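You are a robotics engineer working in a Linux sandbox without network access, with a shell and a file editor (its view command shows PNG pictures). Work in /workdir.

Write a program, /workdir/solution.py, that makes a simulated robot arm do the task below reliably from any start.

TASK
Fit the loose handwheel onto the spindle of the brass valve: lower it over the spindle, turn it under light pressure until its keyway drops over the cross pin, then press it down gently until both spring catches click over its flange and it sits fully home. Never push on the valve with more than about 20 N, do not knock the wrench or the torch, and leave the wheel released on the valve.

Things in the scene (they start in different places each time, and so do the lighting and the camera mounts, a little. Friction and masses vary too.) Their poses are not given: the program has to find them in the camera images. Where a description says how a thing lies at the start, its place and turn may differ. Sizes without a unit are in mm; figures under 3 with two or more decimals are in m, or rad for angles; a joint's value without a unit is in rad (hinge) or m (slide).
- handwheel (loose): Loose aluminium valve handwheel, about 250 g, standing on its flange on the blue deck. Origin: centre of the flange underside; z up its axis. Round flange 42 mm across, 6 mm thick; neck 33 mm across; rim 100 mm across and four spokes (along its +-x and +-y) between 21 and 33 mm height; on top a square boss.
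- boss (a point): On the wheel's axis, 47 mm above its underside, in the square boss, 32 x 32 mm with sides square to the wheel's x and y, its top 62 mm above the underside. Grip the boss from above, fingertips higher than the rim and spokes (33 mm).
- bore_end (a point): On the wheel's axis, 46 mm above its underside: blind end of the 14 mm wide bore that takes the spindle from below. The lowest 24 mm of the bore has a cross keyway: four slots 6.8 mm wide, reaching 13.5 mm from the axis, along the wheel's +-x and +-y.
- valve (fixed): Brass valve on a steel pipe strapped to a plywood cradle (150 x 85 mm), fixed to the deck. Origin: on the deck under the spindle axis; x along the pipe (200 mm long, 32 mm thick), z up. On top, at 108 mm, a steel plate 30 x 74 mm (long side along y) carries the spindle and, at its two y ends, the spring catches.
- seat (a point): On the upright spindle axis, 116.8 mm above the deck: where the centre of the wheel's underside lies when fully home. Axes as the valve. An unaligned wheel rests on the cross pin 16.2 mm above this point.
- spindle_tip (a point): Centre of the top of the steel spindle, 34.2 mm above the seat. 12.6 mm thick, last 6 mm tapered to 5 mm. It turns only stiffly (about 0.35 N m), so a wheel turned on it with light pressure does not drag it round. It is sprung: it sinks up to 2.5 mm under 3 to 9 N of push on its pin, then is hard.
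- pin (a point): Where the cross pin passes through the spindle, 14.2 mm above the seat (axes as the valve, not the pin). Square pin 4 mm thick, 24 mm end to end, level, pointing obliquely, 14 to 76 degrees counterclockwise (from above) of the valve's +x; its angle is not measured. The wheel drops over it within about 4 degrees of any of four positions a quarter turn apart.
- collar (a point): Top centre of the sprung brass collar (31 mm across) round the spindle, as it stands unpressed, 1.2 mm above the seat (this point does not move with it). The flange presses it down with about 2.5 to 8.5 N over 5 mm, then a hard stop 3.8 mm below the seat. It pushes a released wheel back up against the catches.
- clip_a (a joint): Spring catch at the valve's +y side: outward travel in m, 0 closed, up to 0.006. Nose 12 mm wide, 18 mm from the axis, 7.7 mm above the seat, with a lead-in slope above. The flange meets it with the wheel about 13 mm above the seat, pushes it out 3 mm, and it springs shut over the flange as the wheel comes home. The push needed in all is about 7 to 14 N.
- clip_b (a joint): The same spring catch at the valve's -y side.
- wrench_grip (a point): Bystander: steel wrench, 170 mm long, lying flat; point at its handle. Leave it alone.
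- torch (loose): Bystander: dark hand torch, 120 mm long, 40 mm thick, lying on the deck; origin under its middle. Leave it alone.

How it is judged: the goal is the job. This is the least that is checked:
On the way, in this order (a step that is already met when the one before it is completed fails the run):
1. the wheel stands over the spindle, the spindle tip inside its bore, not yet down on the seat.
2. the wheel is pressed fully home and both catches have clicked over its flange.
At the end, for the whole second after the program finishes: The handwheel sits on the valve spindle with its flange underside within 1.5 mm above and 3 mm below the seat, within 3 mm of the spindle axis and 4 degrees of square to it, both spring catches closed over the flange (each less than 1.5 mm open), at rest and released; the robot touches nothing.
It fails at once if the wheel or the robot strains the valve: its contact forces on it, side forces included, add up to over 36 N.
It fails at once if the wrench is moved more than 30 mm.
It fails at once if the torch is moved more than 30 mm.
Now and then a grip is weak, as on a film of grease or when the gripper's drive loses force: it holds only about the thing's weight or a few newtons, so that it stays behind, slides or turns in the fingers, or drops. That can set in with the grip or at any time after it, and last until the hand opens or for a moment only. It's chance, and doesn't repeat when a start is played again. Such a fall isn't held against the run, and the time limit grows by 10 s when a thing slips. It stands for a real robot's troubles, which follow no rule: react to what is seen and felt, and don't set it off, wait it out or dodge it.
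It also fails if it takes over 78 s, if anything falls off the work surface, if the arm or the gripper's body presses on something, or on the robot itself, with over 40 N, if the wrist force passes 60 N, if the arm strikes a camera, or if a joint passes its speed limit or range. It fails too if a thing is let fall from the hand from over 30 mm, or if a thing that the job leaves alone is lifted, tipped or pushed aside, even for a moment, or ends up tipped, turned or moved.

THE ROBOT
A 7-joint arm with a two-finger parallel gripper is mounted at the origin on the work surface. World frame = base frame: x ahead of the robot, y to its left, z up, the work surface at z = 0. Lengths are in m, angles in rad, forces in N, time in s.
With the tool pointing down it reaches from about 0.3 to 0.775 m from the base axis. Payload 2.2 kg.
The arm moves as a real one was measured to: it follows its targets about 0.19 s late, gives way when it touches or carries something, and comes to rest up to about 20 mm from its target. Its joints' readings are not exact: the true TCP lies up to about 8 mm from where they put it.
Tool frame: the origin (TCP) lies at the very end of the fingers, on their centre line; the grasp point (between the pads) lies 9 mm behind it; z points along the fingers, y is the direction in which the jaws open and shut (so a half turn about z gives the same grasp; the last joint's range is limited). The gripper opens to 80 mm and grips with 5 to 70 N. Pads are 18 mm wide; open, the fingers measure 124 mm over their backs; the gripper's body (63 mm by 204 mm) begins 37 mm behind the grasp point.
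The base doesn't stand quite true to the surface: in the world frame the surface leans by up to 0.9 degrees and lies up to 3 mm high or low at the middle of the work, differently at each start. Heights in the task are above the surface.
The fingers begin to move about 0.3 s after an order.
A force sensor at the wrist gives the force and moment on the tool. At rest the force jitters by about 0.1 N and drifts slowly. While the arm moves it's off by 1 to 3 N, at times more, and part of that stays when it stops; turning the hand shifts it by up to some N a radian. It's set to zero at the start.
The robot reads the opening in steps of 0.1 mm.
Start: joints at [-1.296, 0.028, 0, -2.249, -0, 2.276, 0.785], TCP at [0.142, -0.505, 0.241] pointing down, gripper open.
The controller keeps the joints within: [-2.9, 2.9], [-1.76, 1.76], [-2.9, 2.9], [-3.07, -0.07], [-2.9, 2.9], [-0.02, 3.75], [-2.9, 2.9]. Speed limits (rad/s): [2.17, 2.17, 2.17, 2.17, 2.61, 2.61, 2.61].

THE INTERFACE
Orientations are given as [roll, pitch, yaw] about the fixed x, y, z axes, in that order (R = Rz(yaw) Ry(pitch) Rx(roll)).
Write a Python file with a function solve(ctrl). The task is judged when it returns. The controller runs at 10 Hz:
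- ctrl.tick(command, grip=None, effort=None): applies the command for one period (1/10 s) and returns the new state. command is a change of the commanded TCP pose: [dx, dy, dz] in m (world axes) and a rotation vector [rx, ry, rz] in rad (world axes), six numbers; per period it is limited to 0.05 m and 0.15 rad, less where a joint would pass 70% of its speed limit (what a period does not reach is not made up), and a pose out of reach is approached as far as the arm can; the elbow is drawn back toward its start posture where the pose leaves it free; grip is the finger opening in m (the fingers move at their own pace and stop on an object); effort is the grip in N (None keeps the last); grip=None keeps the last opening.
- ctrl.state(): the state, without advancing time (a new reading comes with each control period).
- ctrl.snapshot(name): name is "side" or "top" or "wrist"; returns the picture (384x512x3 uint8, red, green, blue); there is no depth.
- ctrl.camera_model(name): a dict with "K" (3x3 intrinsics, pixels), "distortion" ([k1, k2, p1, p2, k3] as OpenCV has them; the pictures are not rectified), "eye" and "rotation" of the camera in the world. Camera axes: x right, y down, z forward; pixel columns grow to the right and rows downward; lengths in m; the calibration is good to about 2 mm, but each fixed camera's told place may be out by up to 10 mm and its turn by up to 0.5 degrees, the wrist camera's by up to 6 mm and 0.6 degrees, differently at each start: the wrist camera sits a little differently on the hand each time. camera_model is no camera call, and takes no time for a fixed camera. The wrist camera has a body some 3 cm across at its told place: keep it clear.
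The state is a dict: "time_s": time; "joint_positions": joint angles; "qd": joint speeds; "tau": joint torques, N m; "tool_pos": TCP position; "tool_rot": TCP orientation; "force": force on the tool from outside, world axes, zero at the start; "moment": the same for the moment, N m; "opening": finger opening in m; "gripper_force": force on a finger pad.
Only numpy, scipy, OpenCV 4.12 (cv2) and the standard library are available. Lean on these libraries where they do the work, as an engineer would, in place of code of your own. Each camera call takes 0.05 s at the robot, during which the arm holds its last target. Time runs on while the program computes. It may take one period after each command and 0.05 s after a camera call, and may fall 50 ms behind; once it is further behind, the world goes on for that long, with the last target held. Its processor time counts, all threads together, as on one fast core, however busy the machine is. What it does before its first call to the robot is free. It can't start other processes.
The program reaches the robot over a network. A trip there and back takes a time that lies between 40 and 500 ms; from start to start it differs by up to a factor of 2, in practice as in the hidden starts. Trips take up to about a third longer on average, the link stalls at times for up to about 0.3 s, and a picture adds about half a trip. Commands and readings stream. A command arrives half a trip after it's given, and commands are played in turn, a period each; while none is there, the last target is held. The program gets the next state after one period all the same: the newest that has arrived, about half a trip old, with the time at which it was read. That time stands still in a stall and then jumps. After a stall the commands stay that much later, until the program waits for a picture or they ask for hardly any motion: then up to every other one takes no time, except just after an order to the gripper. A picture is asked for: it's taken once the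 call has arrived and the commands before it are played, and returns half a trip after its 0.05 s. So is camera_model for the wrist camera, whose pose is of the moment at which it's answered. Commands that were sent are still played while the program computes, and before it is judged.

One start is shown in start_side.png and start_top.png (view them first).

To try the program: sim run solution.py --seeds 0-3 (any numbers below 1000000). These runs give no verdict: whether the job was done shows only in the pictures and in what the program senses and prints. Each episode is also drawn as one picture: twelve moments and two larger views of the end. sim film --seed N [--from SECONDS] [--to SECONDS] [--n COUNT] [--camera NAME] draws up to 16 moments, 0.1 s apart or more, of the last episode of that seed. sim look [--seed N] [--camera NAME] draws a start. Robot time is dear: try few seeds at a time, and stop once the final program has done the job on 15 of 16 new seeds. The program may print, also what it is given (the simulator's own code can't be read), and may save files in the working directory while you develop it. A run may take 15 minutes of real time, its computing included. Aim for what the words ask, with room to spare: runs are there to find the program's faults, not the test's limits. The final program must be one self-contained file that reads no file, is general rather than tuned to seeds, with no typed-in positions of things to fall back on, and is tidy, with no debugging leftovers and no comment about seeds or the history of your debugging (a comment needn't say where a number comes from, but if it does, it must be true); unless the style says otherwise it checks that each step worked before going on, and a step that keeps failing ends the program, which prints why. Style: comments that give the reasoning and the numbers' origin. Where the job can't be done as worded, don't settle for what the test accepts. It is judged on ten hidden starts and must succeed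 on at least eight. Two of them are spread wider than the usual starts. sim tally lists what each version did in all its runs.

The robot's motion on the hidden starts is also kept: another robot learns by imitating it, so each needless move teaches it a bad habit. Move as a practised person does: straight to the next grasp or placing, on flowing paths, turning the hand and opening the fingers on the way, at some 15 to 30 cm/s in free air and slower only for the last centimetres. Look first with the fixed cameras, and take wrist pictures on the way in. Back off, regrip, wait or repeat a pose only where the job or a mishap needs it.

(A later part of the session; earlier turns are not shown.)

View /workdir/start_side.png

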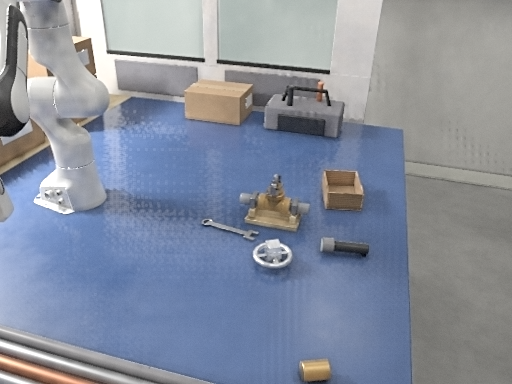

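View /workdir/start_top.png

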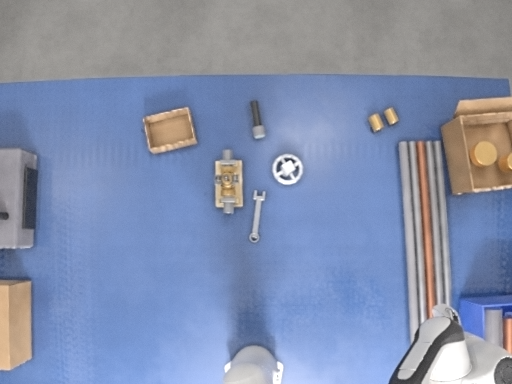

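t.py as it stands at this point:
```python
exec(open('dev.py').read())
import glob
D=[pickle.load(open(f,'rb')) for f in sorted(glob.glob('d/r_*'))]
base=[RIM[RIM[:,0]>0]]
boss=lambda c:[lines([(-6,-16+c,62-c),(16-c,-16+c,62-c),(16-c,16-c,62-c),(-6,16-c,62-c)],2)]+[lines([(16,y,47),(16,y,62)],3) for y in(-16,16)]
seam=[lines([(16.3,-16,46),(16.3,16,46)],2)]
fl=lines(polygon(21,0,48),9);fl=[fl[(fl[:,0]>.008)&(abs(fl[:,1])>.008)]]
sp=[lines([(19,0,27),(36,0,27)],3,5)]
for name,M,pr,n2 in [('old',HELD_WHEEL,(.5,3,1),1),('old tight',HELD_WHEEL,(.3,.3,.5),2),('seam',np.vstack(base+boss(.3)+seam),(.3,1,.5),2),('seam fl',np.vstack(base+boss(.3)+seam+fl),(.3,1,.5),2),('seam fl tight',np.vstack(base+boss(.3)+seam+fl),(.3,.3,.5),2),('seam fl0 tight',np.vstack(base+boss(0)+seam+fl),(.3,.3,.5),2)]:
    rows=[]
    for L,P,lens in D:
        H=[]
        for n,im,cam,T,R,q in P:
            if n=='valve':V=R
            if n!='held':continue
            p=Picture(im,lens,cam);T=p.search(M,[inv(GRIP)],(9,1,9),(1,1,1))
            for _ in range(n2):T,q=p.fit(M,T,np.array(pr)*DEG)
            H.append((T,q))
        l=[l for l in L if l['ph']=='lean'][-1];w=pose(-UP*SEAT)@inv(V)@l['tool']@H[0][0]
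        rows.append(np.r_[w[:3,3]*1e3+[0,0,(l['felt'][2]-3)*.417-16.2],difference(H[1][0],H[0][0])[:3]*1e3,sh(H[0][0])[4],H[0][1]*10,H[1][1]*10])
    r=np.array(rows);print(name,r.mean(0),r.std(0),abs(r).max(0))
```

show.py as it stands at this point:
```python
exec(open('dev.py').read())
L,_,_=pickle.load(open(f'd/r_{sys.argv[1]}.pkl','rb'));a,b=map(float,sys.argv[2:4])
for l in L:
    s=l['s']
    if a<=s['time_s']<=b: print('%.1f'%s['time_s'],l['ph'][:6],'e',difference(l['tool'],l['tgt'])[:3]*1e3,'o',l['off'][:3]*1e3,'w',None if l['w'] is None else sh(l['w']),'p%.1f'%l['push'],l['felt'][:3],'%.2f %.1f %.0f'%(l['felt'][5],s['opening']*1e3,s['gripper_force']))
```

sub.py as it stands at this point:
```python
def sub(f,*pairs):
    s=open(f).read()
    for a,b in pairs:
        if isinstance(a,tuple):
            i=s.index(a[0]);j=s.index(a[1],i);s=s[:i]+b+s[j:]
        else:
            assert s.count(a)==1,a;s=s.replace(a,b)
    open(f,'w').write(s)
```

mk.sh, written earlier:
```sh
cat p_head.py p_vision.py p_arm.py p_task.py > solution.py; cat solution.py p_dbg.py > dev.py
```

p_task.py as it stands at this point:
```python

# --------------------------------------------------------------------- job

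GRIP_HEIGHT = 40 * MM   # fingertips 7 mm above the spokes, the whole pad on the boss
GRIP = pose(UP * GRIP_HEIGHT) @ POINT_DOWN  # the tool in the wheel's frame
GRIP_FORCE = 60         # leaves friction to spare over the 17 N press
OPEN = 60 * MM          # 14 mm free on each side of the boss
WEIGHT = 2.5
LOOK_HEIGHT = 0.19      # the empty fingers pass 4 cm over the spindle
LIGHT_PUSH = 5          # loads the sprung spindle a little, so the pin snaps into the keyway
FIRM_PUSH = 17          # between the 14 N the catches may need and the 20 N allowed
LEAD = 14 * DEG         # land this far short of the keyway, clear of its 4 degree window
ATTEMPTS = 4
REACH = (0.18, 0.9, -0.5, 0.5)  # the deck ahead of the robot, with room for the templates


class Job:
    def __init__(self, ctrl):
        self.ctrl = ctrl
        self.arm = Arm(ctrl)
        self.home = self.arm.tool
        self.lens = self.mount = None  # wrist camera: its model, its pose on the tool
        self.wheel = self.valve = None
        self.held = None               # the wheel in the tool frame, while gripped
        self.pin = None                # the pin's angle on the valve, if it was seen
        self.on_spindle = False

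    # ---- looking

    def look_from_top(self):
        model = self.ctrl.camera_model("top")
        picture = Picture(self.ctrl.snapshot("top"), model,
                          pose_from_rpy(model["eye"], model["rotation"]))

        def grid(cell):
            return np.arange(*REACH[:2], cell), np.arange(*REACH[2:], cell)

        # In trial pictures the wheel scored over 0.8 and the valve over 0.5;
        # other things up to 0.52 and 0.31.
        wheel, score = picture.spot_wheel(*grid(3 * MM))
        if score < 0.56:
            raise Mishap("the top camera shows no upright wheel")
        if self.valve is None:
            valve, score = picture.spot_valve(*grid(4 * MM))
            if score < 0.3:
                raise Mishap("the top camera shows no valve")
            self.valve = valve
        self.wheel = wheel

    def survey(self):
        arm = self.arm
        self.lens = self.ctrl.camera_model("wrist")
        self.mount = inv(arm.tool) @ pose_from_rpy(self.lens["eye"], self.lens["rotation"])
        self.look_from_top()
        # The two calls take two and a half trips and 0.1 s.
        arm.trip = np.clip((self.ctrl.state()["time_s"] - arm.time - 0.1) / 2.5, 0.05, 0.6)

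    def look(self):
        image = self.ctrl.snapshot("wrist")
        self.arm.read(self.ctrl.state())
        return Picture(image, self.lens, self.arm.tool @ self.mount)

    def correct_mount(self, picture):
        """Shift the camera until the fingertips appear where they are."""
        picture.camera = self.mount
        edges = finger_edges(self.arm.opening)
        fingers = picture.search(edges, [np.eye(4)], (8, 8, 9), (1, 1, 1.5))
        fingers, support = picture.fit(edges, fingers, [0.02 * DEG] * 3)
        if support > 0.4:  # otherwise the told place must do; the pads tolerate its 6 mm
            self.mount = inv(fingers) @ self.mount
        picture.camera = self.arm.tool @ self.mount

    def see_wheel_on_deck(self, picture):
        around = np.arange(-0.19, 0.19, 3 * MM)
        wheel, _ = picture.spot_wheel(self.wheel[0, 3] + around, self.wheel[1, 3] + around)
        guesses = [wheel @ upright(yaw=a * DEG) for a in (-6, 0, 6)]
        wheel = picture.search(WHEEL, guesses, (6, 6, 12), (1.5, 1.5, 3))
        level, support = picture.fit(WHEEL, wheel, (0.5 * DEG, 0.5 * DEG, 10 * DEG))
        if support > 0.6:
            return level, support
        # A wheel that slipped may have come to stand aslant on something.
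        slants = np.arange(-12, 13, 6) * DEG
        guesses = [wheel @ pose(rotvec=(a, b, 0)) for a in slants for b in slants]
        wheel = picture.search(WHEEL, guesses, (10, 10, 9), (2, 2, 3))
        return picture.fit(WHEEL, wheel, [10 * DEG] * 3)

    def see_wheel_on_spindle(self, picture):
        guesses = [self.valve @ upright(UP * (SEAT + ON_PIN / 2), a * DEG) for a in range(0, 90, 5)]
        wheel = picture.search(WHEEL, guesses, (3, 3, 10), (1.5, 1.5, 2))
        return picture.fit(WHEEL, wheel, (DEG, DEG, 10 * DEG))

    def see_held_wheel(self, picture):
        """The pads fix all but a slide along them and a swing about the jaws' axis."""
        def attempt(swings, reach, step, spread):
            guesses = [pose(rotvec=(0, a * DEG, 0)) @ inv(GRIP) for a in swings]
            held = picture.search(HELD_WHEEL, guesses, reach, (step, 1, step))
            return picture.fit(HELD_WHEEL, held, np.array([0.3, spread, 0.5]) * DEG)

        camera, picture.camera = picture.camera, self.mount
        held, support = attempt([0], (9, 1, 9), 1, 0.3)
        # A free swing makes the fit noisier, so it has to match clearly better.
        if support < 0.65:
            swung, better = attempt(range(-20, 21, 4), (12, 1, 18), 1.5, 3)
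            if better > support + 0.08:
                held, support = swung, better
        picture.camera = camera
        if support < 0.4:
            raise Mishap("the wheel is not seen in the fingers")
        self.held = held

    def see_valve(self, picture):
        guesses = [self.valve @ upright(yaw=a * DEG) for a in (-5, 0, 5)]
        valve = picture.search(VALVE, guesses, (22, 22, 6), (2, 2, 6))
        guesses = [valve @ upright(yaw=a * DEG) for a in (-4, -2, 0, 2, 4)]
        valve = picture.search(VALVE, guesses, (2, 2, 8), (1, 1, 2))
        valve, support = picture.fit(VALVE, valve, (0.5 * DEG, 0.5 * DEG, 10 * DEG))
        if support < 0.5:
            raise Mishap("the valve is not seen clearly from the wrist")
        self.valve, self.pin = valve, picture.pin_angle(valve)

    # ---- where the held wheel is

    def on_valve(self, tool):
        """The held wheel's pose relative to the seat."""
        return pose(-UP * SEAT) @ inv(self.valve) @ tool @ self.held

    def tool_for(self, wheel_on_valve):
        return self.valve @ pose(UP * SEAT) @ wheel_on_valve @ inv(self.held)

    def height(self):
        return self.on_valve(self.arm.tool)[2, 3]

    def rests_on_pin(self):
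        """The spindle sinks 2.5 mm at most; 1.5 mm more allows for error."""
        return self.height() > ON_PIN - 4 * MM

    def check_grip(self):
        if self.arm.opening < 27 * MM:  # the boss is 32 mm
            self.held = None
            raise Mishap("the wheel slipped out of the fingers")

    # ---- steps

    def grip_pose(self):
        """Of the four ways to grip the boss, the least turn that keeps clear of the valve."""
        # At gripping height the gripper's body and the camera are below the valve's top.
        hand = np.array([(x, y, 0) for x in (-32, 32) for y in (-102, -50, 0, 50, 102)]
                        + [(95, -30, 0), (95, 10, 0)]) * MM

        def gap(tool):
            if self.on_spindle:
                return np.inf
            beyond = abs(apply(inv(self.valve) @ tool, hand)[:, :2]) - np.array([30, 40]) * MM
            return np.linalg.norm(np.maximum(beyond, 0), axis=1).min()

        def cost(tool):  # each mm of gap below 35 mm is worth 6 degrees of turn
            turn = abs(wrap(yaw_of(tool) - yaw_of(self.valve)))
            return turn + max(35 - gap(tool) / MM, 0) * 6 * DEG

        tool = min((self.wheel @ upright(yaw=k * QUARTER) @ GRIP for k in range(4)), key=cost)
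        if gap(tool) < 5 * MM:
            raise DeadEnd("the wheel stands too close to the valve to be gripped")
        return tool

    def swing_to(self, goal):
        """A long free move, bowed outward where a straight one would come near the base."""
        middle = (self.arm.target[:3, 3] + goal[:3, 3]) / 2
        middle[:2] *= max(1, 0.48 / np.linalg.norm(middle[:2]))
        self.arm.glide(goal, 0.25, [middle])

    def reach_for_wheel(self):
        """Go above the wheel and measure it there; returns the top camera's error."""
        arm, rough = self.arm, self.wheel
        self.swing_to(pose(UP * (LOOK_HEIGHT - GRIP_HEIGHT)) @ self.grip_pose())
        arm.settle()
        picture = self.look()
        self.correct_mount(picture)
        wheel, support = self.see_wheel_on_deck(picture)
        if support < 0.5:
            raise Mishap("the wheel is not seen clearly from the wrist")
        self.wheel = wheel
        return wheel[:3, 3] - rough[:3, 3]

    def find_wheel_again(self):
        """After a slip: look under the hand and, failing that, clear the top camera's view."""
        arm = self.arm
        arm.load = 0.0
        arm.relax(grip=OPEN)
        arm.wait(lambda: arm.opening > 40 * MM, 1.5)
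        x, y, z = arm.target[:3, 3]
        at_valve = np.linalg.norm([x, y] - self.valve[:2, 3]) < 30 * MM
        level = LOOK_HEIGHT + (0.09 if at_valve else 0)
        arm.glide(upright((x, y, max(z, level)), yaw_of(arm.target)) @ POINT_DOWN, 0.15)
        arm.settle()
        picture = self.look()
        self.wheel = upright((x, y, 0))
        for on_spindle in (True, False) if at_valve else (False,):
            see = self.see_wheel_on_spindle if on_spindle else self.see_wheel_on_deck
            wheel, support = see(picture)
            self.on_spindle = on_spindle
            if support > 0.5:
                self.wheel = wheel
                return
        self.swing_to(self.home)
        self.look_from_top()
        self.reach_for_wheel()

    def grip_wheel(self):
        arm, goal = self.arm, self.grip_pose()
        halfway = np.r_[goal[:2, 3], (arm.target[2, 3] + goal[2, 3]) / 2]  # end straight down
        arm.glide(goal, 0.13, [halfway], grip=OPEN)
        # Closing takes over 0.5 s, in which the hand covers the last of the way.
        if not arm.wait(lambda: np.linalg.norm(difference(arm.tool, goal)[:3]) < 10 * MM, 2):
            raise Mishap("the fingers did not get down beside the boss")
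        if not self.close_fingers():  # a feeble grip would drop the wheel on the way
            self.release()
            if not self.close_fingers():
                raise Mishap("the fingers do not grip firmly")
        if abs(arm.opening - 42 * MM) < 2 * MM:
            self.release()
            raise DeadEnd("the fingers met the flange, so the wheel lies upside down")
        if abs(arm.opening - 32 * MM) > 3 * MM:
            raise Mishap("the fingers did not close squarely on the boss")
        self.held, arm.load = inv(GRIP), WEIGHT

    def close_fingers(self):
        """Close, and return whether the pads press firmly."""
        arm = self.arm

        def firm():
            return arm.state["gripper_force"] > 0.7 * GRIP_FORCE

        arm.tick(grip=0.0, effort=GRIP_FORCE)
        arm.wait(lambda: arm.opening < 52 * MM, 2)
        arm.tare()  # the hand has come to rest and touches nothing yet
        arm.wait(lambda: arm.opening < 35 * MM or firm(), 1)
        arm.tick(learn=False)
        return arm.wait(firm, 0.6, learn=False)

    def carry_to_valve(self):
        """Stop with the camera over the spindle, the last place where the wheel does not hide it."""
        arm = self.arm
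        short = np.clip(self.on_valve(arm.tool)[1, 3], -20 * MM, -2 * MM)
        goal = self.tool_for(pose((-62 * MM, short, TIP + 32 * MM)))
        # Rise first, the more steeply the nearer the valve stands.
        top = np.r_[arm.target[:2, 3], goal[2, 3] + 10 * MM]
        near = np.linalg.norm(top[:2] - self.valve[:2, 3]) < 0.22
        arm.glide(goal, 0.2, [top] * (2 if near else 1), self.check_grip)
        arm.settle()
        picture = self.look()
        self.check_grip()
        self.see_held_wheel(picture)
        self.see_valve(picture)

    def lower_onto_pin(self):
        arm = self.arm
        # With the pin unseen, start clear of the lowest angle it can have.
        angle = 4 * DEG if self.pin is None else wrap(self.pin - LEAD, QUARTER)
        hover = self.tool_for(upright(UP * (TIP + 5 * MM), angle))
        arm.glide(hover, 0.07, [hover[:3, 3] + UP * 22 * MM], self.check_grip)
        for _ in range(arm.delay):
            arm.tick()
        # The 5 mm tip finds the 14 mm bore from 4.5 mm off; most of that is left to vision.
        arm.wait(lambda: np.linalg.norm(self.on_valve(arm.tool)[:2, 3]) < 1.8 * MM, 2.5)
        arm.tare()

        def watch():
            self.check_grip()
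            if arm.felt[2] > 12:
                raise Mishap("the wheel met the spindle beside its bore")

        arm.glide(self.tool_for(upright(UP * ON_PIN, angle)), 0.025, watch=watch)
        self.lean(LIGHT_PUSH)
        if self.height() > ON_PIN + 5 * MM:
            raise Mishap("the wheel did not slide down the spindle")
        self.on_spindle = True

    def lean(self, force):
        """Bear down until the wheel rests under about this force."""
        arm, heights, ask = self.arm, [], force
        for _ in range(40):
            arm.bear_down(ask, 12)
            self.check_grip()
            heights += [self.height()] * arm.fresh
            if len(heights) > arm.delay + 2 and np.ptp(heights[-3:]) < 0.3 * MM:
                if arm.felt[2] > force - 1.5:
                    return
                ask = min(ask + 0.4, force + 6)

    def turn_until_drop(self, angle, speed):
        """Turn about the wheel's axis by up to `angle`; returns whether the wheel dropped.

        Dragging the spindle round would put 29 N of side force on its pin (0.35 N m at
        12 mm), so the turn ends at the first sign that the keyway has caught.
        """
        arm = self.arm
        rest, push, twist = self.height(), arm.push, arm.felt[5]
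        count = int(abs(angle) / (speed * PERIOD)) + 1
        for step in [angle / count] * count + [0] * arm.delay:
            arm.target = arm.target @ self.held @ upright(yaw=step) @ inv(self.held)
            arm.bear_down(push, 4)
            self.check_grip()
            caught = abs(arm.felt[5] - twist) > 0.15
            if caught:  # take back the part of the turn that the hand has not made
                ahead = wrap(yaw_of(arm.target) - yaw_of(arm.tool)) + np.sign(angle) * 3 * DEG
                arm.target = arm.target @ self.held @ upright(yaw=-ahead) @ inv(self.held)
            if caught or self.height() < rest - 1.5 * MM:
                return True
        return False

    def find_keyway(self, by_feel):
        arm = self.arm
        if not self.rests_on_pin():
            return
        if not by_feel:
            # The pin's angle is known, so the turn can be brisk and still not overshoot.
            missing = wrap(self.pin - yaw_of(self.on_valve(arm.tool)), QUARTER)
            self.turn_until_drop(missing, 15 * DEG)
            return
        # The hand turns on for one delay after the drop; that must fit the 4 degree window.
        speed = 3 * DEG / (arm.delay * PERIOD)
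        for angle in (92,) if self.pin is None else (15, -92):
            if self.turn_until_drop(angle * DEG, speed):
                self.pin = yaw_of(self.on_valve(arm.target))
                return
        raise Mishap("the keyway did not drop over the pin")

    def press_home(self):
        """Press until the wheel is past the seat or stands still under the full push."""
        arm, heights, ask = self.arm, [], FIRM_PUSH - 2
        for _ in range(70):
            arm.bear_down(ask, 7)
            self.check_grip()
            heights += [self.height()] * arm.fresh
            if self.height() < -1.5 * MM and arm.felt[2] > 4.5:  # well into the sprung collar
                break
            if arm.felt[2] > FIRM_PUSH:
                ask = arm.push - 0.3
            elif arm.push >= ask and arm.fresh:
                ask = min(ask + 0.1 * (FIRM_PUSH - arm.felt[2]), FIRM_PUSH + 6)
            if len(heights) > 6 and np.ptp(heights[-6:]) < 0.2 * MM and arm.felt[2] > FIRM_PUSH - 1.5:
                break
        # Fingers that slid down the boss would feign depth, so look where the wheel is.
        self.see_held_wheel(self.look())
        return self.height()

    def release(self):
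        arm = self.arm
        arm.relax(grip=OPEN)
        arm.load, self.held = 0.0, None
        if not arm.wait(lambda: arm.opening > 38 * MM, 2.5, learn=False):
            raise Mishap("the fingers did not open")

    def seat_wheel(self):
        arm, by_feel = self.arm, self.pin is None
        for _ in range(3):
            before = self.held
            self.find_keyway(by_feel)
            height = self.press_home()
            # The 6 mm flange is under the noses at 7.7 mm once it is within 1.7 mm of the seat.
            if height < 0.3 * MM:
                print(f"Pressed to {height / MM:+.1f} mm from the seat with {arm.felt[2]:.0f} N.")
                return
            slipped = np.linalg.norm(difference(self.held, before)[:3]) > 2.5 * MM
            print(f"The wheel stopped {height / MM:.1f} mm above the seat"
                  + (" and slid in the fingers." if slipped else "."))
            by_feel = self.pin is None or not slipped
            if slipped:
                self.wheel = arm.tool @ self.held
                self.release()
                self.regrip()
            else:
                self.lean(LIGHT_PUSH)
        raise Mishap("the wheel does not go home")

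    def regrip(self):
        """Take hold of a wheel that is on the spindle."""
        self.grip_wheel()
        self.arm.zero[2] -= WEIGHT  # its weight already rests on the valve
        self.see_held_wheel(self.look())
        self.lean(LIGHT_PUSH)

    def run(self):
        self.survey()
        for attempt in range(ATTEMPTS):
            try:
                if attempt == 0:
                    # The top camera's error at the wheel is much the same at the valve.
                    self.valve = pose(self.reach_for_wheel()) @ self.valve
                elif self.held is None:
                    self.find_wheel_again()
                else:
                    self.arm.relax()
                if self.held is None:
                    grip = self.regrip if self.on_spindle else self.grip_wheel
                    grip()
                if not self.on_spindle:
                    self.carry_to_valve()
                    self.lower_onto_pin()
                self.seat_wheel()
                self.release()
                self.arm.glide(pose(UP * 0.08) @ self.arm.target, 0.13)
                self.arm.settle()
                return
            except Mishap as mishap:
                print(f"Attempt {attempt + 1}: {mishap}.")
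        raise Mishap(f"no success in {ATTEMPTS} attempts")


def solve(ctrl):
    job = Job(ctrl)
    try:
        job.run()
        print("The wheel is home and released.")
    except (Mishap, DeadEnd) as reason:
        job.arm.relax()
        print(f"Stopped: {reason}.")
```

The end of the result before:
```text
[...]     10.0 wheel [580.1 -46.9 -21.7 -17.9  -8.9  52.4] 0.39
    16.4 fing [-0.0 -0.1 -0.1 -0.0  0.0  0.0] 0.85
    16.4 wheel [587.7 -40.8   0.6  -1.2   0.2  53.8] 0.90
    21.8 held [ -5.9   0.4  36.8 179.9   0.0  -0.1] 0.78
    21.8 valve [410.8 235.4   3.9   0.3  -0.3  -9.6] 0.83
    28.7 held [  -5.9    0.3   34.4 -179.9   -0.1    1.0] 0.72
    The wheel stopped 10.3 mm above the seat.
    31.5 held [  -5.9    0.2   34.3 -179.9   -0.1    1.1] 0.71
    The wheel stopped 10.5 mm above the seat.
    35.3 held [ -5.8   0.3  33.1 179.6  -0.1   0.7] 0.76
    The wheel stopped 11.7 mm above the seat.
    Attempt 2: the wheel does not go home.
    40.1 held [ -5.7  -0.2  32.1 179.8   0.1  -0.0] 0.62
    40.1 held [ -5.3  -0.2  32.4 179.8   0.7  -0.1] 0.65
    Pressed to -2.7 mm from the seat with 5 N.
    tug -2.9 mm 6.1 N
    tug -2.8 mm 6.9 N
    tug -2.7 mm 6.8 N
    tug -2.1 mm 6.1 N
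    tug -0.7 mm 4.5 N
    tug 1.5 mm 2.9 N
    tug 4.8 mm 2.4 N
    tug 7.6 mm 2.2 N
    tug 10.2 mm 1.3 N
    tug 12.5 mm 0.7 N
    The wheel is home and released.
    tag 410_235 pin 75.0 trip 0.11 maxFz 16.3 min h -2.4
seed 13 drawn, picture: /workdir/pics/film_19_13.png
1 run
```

```bash
cd /workdir; cat > t.py <<'E'
exec(open('dev.py').read())
_,P,lens=pickle.load(open(f'd/r_410_235.pkl','rb'));row=[]
for i in (2,6,8,10):
    n,im,cam,T,R,q=P[i];print(n,sh(T),sh(R))
    p=Picture(im,lens,cam);a=cv2.resize(im[...,::-1],None,fx=3,fy=3,interpolation=cv2.INTER_CUBIC)
    for u in p.outline(HELD_WHEEL if n=='held' else WHEEL,R)[1]: cv2.circle(a,(u*3+1.5).astype(int),2,(0,0,255),-1)
    row.append(a[450:,400:1400] if n=='held' else cv2.resize(a,(1000,702)))
    if n=='held':
        for dz in(-4,-3,-2,-1,1): r,q=p.fit(HELD_WHEEL,pose((-dz*.0006,0,dz*.001))@R,np.array([.3,.3,.5])*DEG);print(dz,sh(r),q)
cv2.imwrite('d/m.png',np.vstack([np.hstack(row[:2]),np.hstack(row[2:])]))
E
python3 t.py; python3 show.py 410_235 24.5 29 | cut -c1-12,45- | awk 'NR%2'; python3 show.py 410_235 9.3 10.3
```

View /workdir/d/m.png

```text
wheel [585.1 -41.3 -12.0   0.0   0.0  48.0] [585.9 -41.6 -13.7  -0.1  -0.1  51.6]
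held [  -6.0   -0.0   37.0 -180.0    0.0    0.0] [ -5.9   0.4  36.8 179.9   0.0  -0.1]
-4 [ -5.8   0.4  36.8 179.8   0.1  -0.1] 0.7758620689655172
-3 [ -5.8   0.4  36.8 179.8   0.1  -0.1] 0.7672413793103449
-2 [ -5.8   0.4  36.8 179.8   0.1  -0.1] 0.7758620689655172
-1 [ -5.8   0.4  36.8 179.8   0.1  -0.1] 0.7672413793103449
1 [ -5.9   0.4  36.8 179.9   0.0  -0.1] 0.7672413793103449
held [  -7.0    1.0   36.0 -180.0    0.0    0.0] [  -5.9    0.3   34.4 -179.9   -0.1    1.0]
-4 [  -6.0    0.2   34.4 -179.9   -0.2    1.4] 0.7168141592920354
-3 [  -6.0    0.2   34.4 -179.9   -0.2    1.4] 0.7168141592920354
-2 [  -6.0    0.2   34.4 -179.9   -0.2    1.4] 0.7256637168141593
-1 [  -6.0    0.2   34.4 -179.9   -0.2    1.4] 0.7345132743362832
1 [  -6.0    0.2   34.4 -179.9   -0.2    1.4] 0.7168141592920354
held [  -6.0   -0.0   34.0 -180.0    0.0    0.0] [ -5.8   0.3  33.1 179.6  -0.1   0.7]
-4 [ -5.8   0.4  33.0 179.5  -0.2   1.0] 0.7678571428571429
-3 [ -5.8   0.4  33.0 179.5  -0.2   1.0] 0.7678571428571429
-2 [ -5.8   0.3  33.0 179.5  -0.2   1.0] 0.7678571428571429
-1 [ -5.8   0.4  33.0 179.5  -0.2   1.0] 0.7589285714285714
1 [ -5.8   0.4  33.0 179.5  -0.2   1.0] 0.7678571428571429
24.5 lower_ -0.2] w [  0.6   0.3  34.8   0.2  -0.1 -29.1] p0.0 [-0.1 -0.1  0.0] 0.00 32.2 60
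24.7 lower_ -0.5] w [ -0.1  -0.3  27.5   0.2  -0.1 -29.1] p0.0 [ 0.1 -0.3 -0.4] -0.00 32.2 60
24.9 lean e .7] w [ -0.3  -0.3  20.4   0.1  -0.1 -29.1] p1.2 [ 0.1  0.7 -0.1] -0.00 32.2 60
25.1 lean e .7] w [ -0.3  -0.3  16.5   0.0   0.0 -29.1] p3.6 [0.1 0.2 0.6] -0.00 32.2 60
25.3 lean e .7] w [ -0.2  -0.3  16.1   0.0   0.0 -29.1] p5.0 [-0.3 -0.2  2.7] 0.00 32.2 60
25.5 lean e .7] w [ -0.2  -0.3  15.3   0.0   0.0 -29.1] p5.4 [-0.4 -0.3  4.1] 0.00 32.2 60
25.7 lean e .7] w [ -0.2  -0.4  15.2  -0.0   0.0 -29.1] p5.4 [-0.4 -0.2  4.3] 0.01 32.2 60
25.9 press_ -0.7] w [ -0.1  -0.4  15.0  -0.0   0.0 -29.1] p6.0 [-0.6 -0.2  4.7] 0.01 32.2 60
26.1 press_ -0.7] w [ -0.1  -0.4  14.9  -0.0   0.0 -29.1] p7.4 [-0.7 -0.2  5.0] 0.01 32.2 60
26.3 press_ -0.7] w [ -0.4  -0.7  12.7  -0.1   0.1 -29.1] p8.5 [0.1 0.1 3.4] 0.00 33.9 0
26.5 press_ -0.7] w [ -0.3  -0.6   9.7  -0.1   0.1 -29.1] p7.8 [0.0 0.2 5.8] -0.00 33.9 2
26.7 press_ -0.7] w [ -0.2  -0.6   9.6  -0.1   0.1 -29.1] p8.6 [-0.6 -0.3  6.0] 0.01 33.9 2
26.9 press_ -0.7] w [ -0.0  -0.6   9.1  -0.0   0.1 -29.1] p9.8 [-0.8 -0.4  7.6] 0.01 33.9 3
27.1 press_ -0.7] w [ -0.0  -0.5   8.7  -0.0   0.1 -29.1] p11.0 [-0.7 -0.1  8.8] 0.00 33.9 3
27.3 press_ -0.7] w [  0.1  -0.6   8.5  -0.0   0.0 -29.1] p12.2 [-1.0 -0.4 10.1] 0.01 33.9 4
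27.5 press_ -0.7] w [  0.2  -0.6   8.3   0.0   0.0 -29.1] p13.5 [-1.0 -0.7 11.5] 0.01 33.9 5
27.7 press_ -0.7] w [  0.3  -0.7   8.2   0.0   0.0 -29.1] p14.9 [-1.1 -1.0 12.9] 0.01 33.9 5
27.9 press_ -0.7] w [  0.4  -0.8   8.1   0.0   0.0 -29.2] p15.4 [-1.1 -0.7 14.1] 0.02 33.9 6
28.1 press_ -0.7] w [  0.5  -0.8   8.1   0.0   0.0 -29.2] p16.0 [-1.4 -1.0 14.9] 0.02 33.9 6
28.3 press_ -0.7] w [  0.6  -0.8   8.0   0.0   0.0 -29.2] p16.4 [-1.4 -1.1 15.5] 0.02 33.9 7
28.8 lean e .7] w [  0.5  -0.8  10.3   0.2   0.1 -30.3] p5.0 [-1.8 -1.3 16.3] 0.02 33.9 7
29.0 lean e .7] w [  0.8  -0.7  10.6   0.3   0.1 -30.3] p5.0 [-1.8 -1.4 11.5] 0.03 33.9 5
9.3 find_w e [-1.2 -1.5 -1.9] o [ 2.8  0.6 -3.6] w None p0.0 [ 0.2 -0.7 -0.1] 0.02 60.0 0
9.4 find_w e [-0.2 -1.0 -1.2] o [ 2.8  0.6 -3.6] w None p0.0 [ 0.3 -0.4 -0.1] 0.02 60.0 0
9.5 find_w e [ 0.5 -0.8 -0.7] o [ 2.8  0.6 -3.6] w None p0.0 [ 0.3 -0.6  0.1] 0.01 60.0 0
9.6 find_w e [ 1.0 -0.7 -0.4] o [ 2.8  0.6 -3.6] w None p0.0 [ 0.4 -0.5  0.1] 0.01 60.0 0
9.7 find_w e [ 1.1 -0.5 -0.2] o [ 2.8  0.6 -3.6] w None p0.0 [ 0.6 -0.5  0.1] 0.00 60.0 0
10.2 swing_ e [ 1.7  1.7 -0.3] o [ 2.5  0.7 -3.6] w None p0.0 [ 0.4 -0.5  0.1] 0.01 60.0 0
10.2 swing_ e [ 3.3  7.9 -0.6] o [ 2.3  0.7 -3.5] w None p0.0 [ 0.3 -0.4  0.2] 0.01 60.0 0
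```

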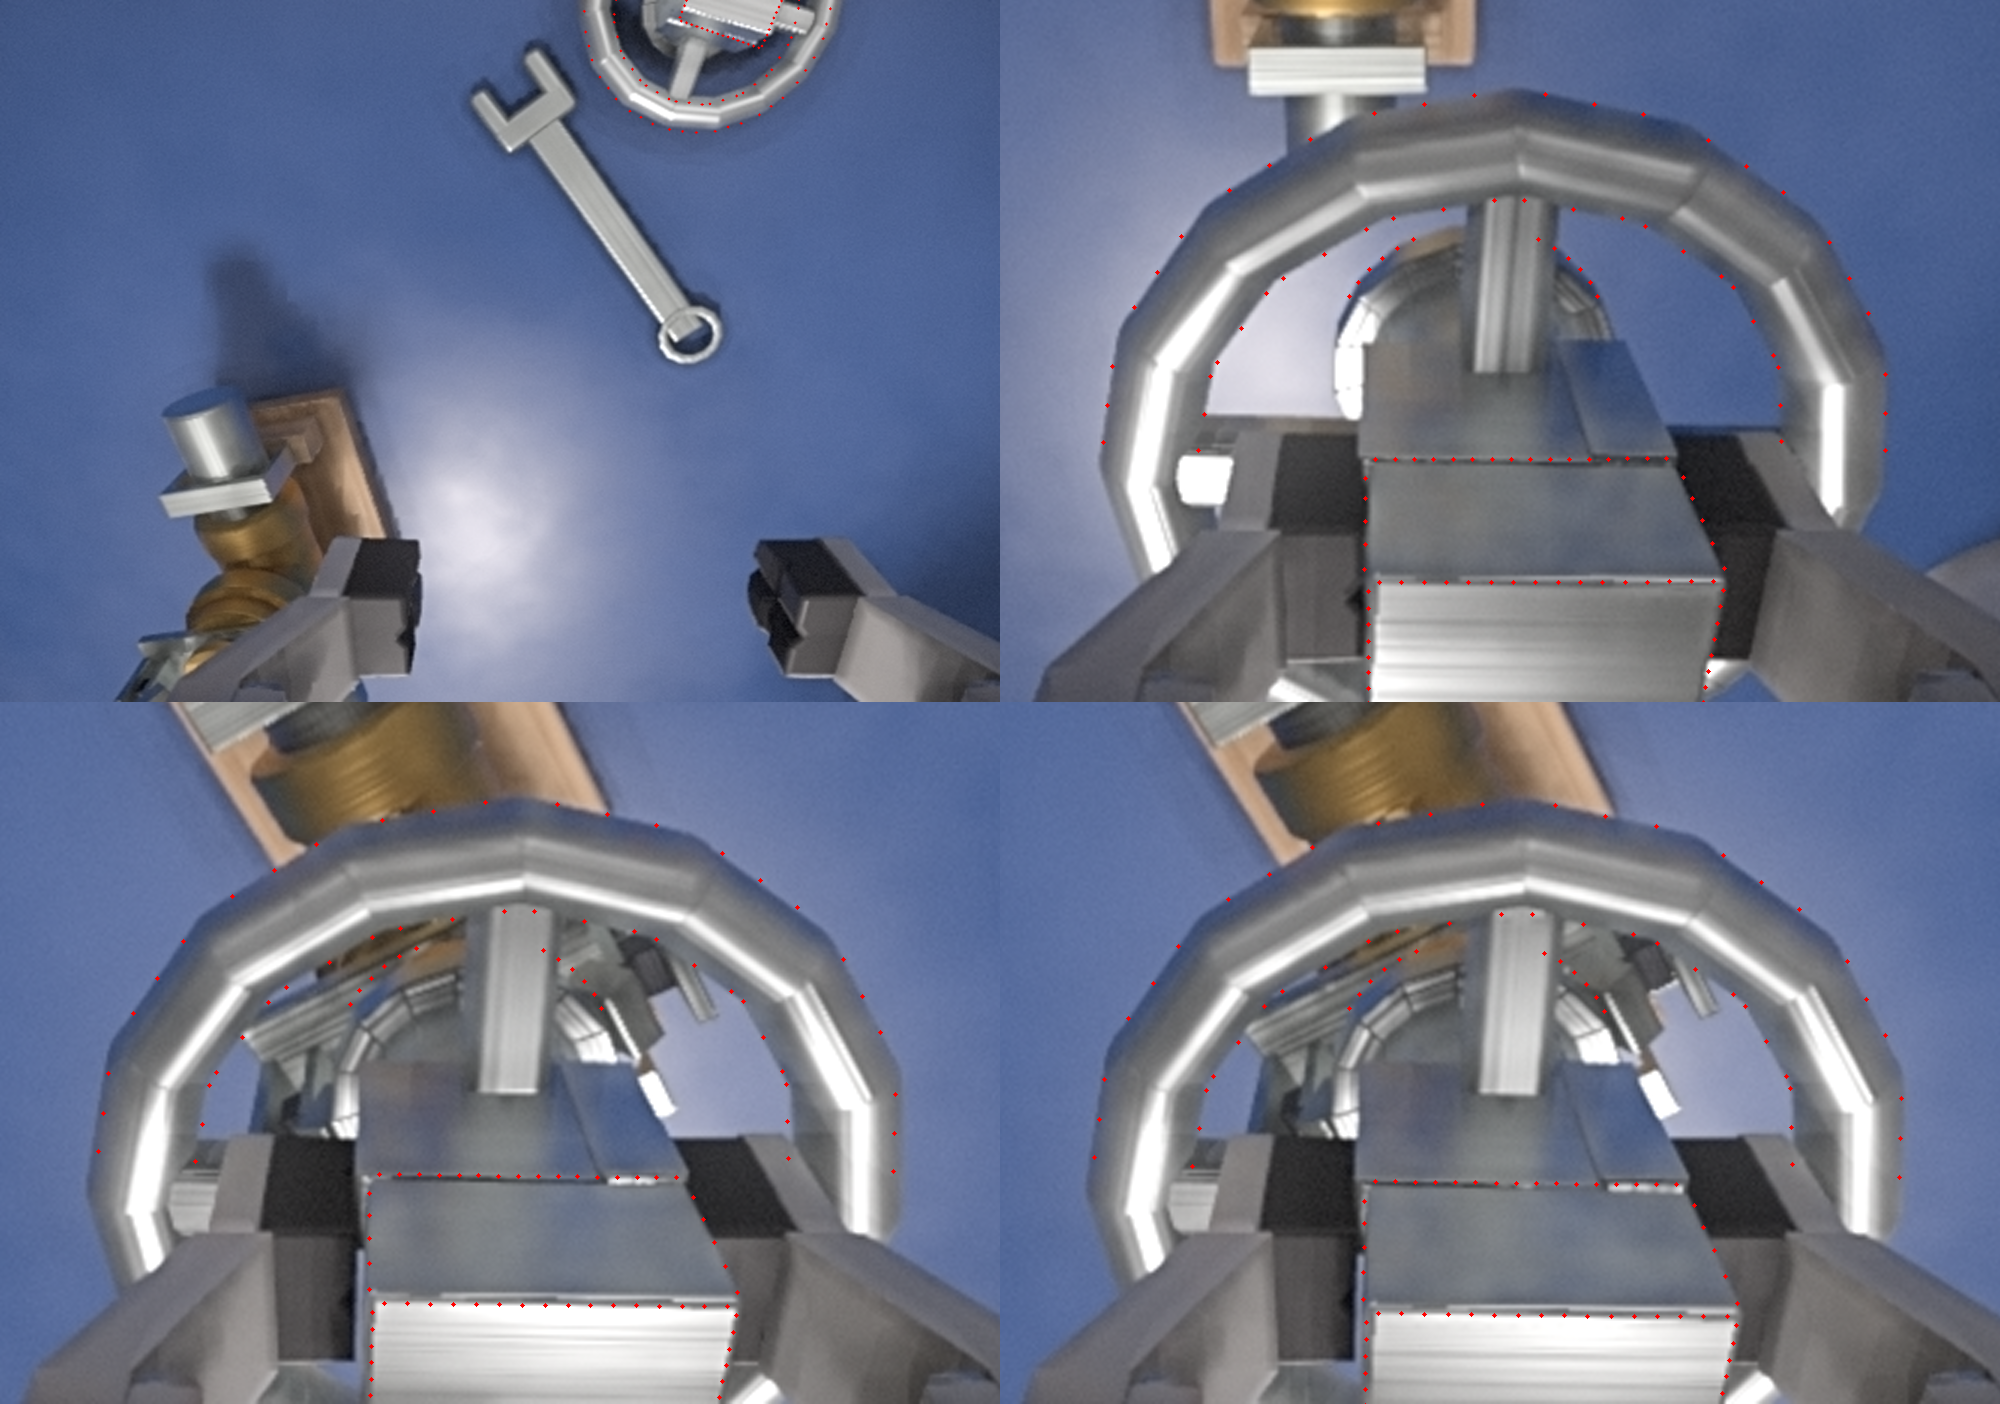

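```bash
cd /workdir; python3 - <<'E'
from sub import sub
sub('p_task.py',
("GRIP_HEIGHT = 40 * MM   # fingertips 7 mm","GRIP_HEIGHT = 42 * MM   # fingertips 9 mm"),
("attempt([0], (9, 1, 9), 1, 0.3)","attempt([0], (10, 1, 12), 1, 0.3)"),
("            self.held = None\n            raise Mishap(\"the wheel slipped","            self.wheel, self.held = upright(self.arm.tool[:3, 3] * [1, 1, 0]), None\n            raise Mishap(\"the wheel slipped"),
("look under the hand and, failing that, clear the top camera's view","look where it was lost or, failing that, clear the top camera's view"),
("        x, y, z = arm.target[:3, 3]\n","        x, y = self.wheel[:2, 3]\n"),
(("        level = LOOK_HEIGHT","        for on_spindle in"),'''        z = max(arm.target[2, 3], LOOK_HEIGHT + (0.09 if at_valve else 0))
        above = upright((x, y, z), yaw_of(arm.target)) @ POINT_DOWN
        arm.glide(above, 0.18, [np.r_[arm.target[:2, 3], z]])
        arm.settle()
        picture = self.look()
'''),
("            turn = abs(wrap(yaw_of(tool) - yaw_of(self.valve)))\n","            wanted = self.arm.tool if self.on_spindle else self.valve\n            turn = abs(wrap(yaw_of(tool) - yaw_of(wanted)))\n"),
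(("    def find_keyway","        # The hand turns on for"),'''    def find_keyway(self):
        """Turn to the pin as it was seen; if it was not seen, or is not there, go by feel."""
        arm = self.arm
        if self.pin is not None:
            missing = wrap(self.pin - yaw_of(self.on_valve(arm.tool)), QUARTER)
            if abs(missing) > 3 * DEG:
                # The end of this turn is known, so it can be brisk and still not overshoot.
                self.turn_until_drop(missing, 15 * DEG)
                return
'''),
(("    def seat_wheel","    def regrip"),'''    def seat_wheel(self):
        for retry in range(3):
            if retry:  # the fingers may have slid, and only a new grip cures that
                self.wheel = self.arm.tool @ self.held
                self.release()
                self.regrip()
            if self.rests_on_pin():
                self.find_keyway()
            height = self.press_home()
            print(f"Pressed to {height / MM:+.1f} mm from the seat with {self.arm.felt[2]:.0f} N.")
            # The 6 mm flange is under the noses at 7.7 mm once it is within 1.7 mm of the
            # seat; the rest of that is kept for errors of measurement.
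            if height < 0.3 * MM:
                return
        raise Mishap("the wheel does not go home")

'''),
("""            if self.height() < -1.5 * MM and arm.felt[2] > 4.5:  # well into the sprung collar
                break
""","""            if self.height() < -1.5 * MM and arm.felt[2] > 4.5:  # well into the sprung collar
                break
            # Joint friction blurs the push asked for, so the felt force sets its limit.
"""),
("            if len(heights) > 6 and np.ptp(heights[-6:]) < 0.2 * MM and arm.felt[2] > FIRM_PUSH - 1.5:\n","            still = len(heights) > 6 and np.ptp(heights[-6:]) < 0.2 * MM\n            if still and arm.felt[2] > FIRM_PUSH - 1.5:\n"),
('''        """The spindle sinks 2.5 mm at most; 1.5 mm more allows for error."""
        return self.height() > ON_PIN - 4 * MM''','''        """The spindle sinks 2.5 mm at most; 2 mm more allows for error."""
        return self.height() > ON_PIN - 4.5 * MM'''))
E
sh mk.sh
(cat dev.py; sed -n '/^_c=Job.carry_to_valve/,$p' f_stay.py | sed 's/def k(j,b)/def k(j)/; s/_k(j,b)/_k(j)/') > f2.py; sim run f2.py --seeds 13
```

```text
seed 13: ran (32.78 s, 0.33 s of it while the program computed)
  peaks (forces smoothed over 0.04 s; joint_speed as a share of its limit): {'wrist_N': 13.02, 'joint_speed': 0.33}
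  printed:
    3.7 fing [ 0.6  2.9 -3.8 -0.0  0.0  0.0] 0.92
    3.7 wheel [589.0 -39.8   0.4  -1.2   0.4  56.2] 0.87
    Attempt 1: the wheel slipped out of the fingers.
    9.8 wheel [588.2 -39.5   1.9  -1.2  -0.0  53.8] 0.89
    15.2 held [ -4.2   0.4  40.9 179.7  -0.3  -0.1] 0.70
    15.2 valve [410.9 235.4   3.9   0.2  -0.3  -9.7] 0.78
    22.3 held [  -4.1    0.3   34.7 -179.9   -0.3    0.2] 0.72
    Pressed to +9.9 mm from the seat with 16 N.
    24.7 held [  -4.5   -0.1   51.9 -179.8   -0.0   -6.0] 0.56
    24.7 held [ -1.7   0.6  53.2 179.7   2.9  -7.4] 0.77
    26.9 held [ -2.7   0.6  50.9 179.9   0.6  -6.8] 0.67
    Pressed to -1.5 mm from the seat with 5 N.
    tug -2.3 mm 6.0 N
    tug -2.4 mm 7.0 N
    tug -2.3 mm 6.4 N
    tug -2.2 mm 6.8 N
    tug -1.0 mm 5.7 N
    tug 0.3 mm 3.8 N
    tug 1.0 mm 2.0 N
    tug 1.3 mm -0.4 N
    tug 1.5 mm -3.0 N
    tug 1.8 mm -5.5 N
    The wheel is home and released.
    tag 410_235 pin 75.0 trip 0.11 maxFz 16.4 min h -2.6
seed 13 drawn, picture: /workdir/pics/film_20_13.png
1 run
```

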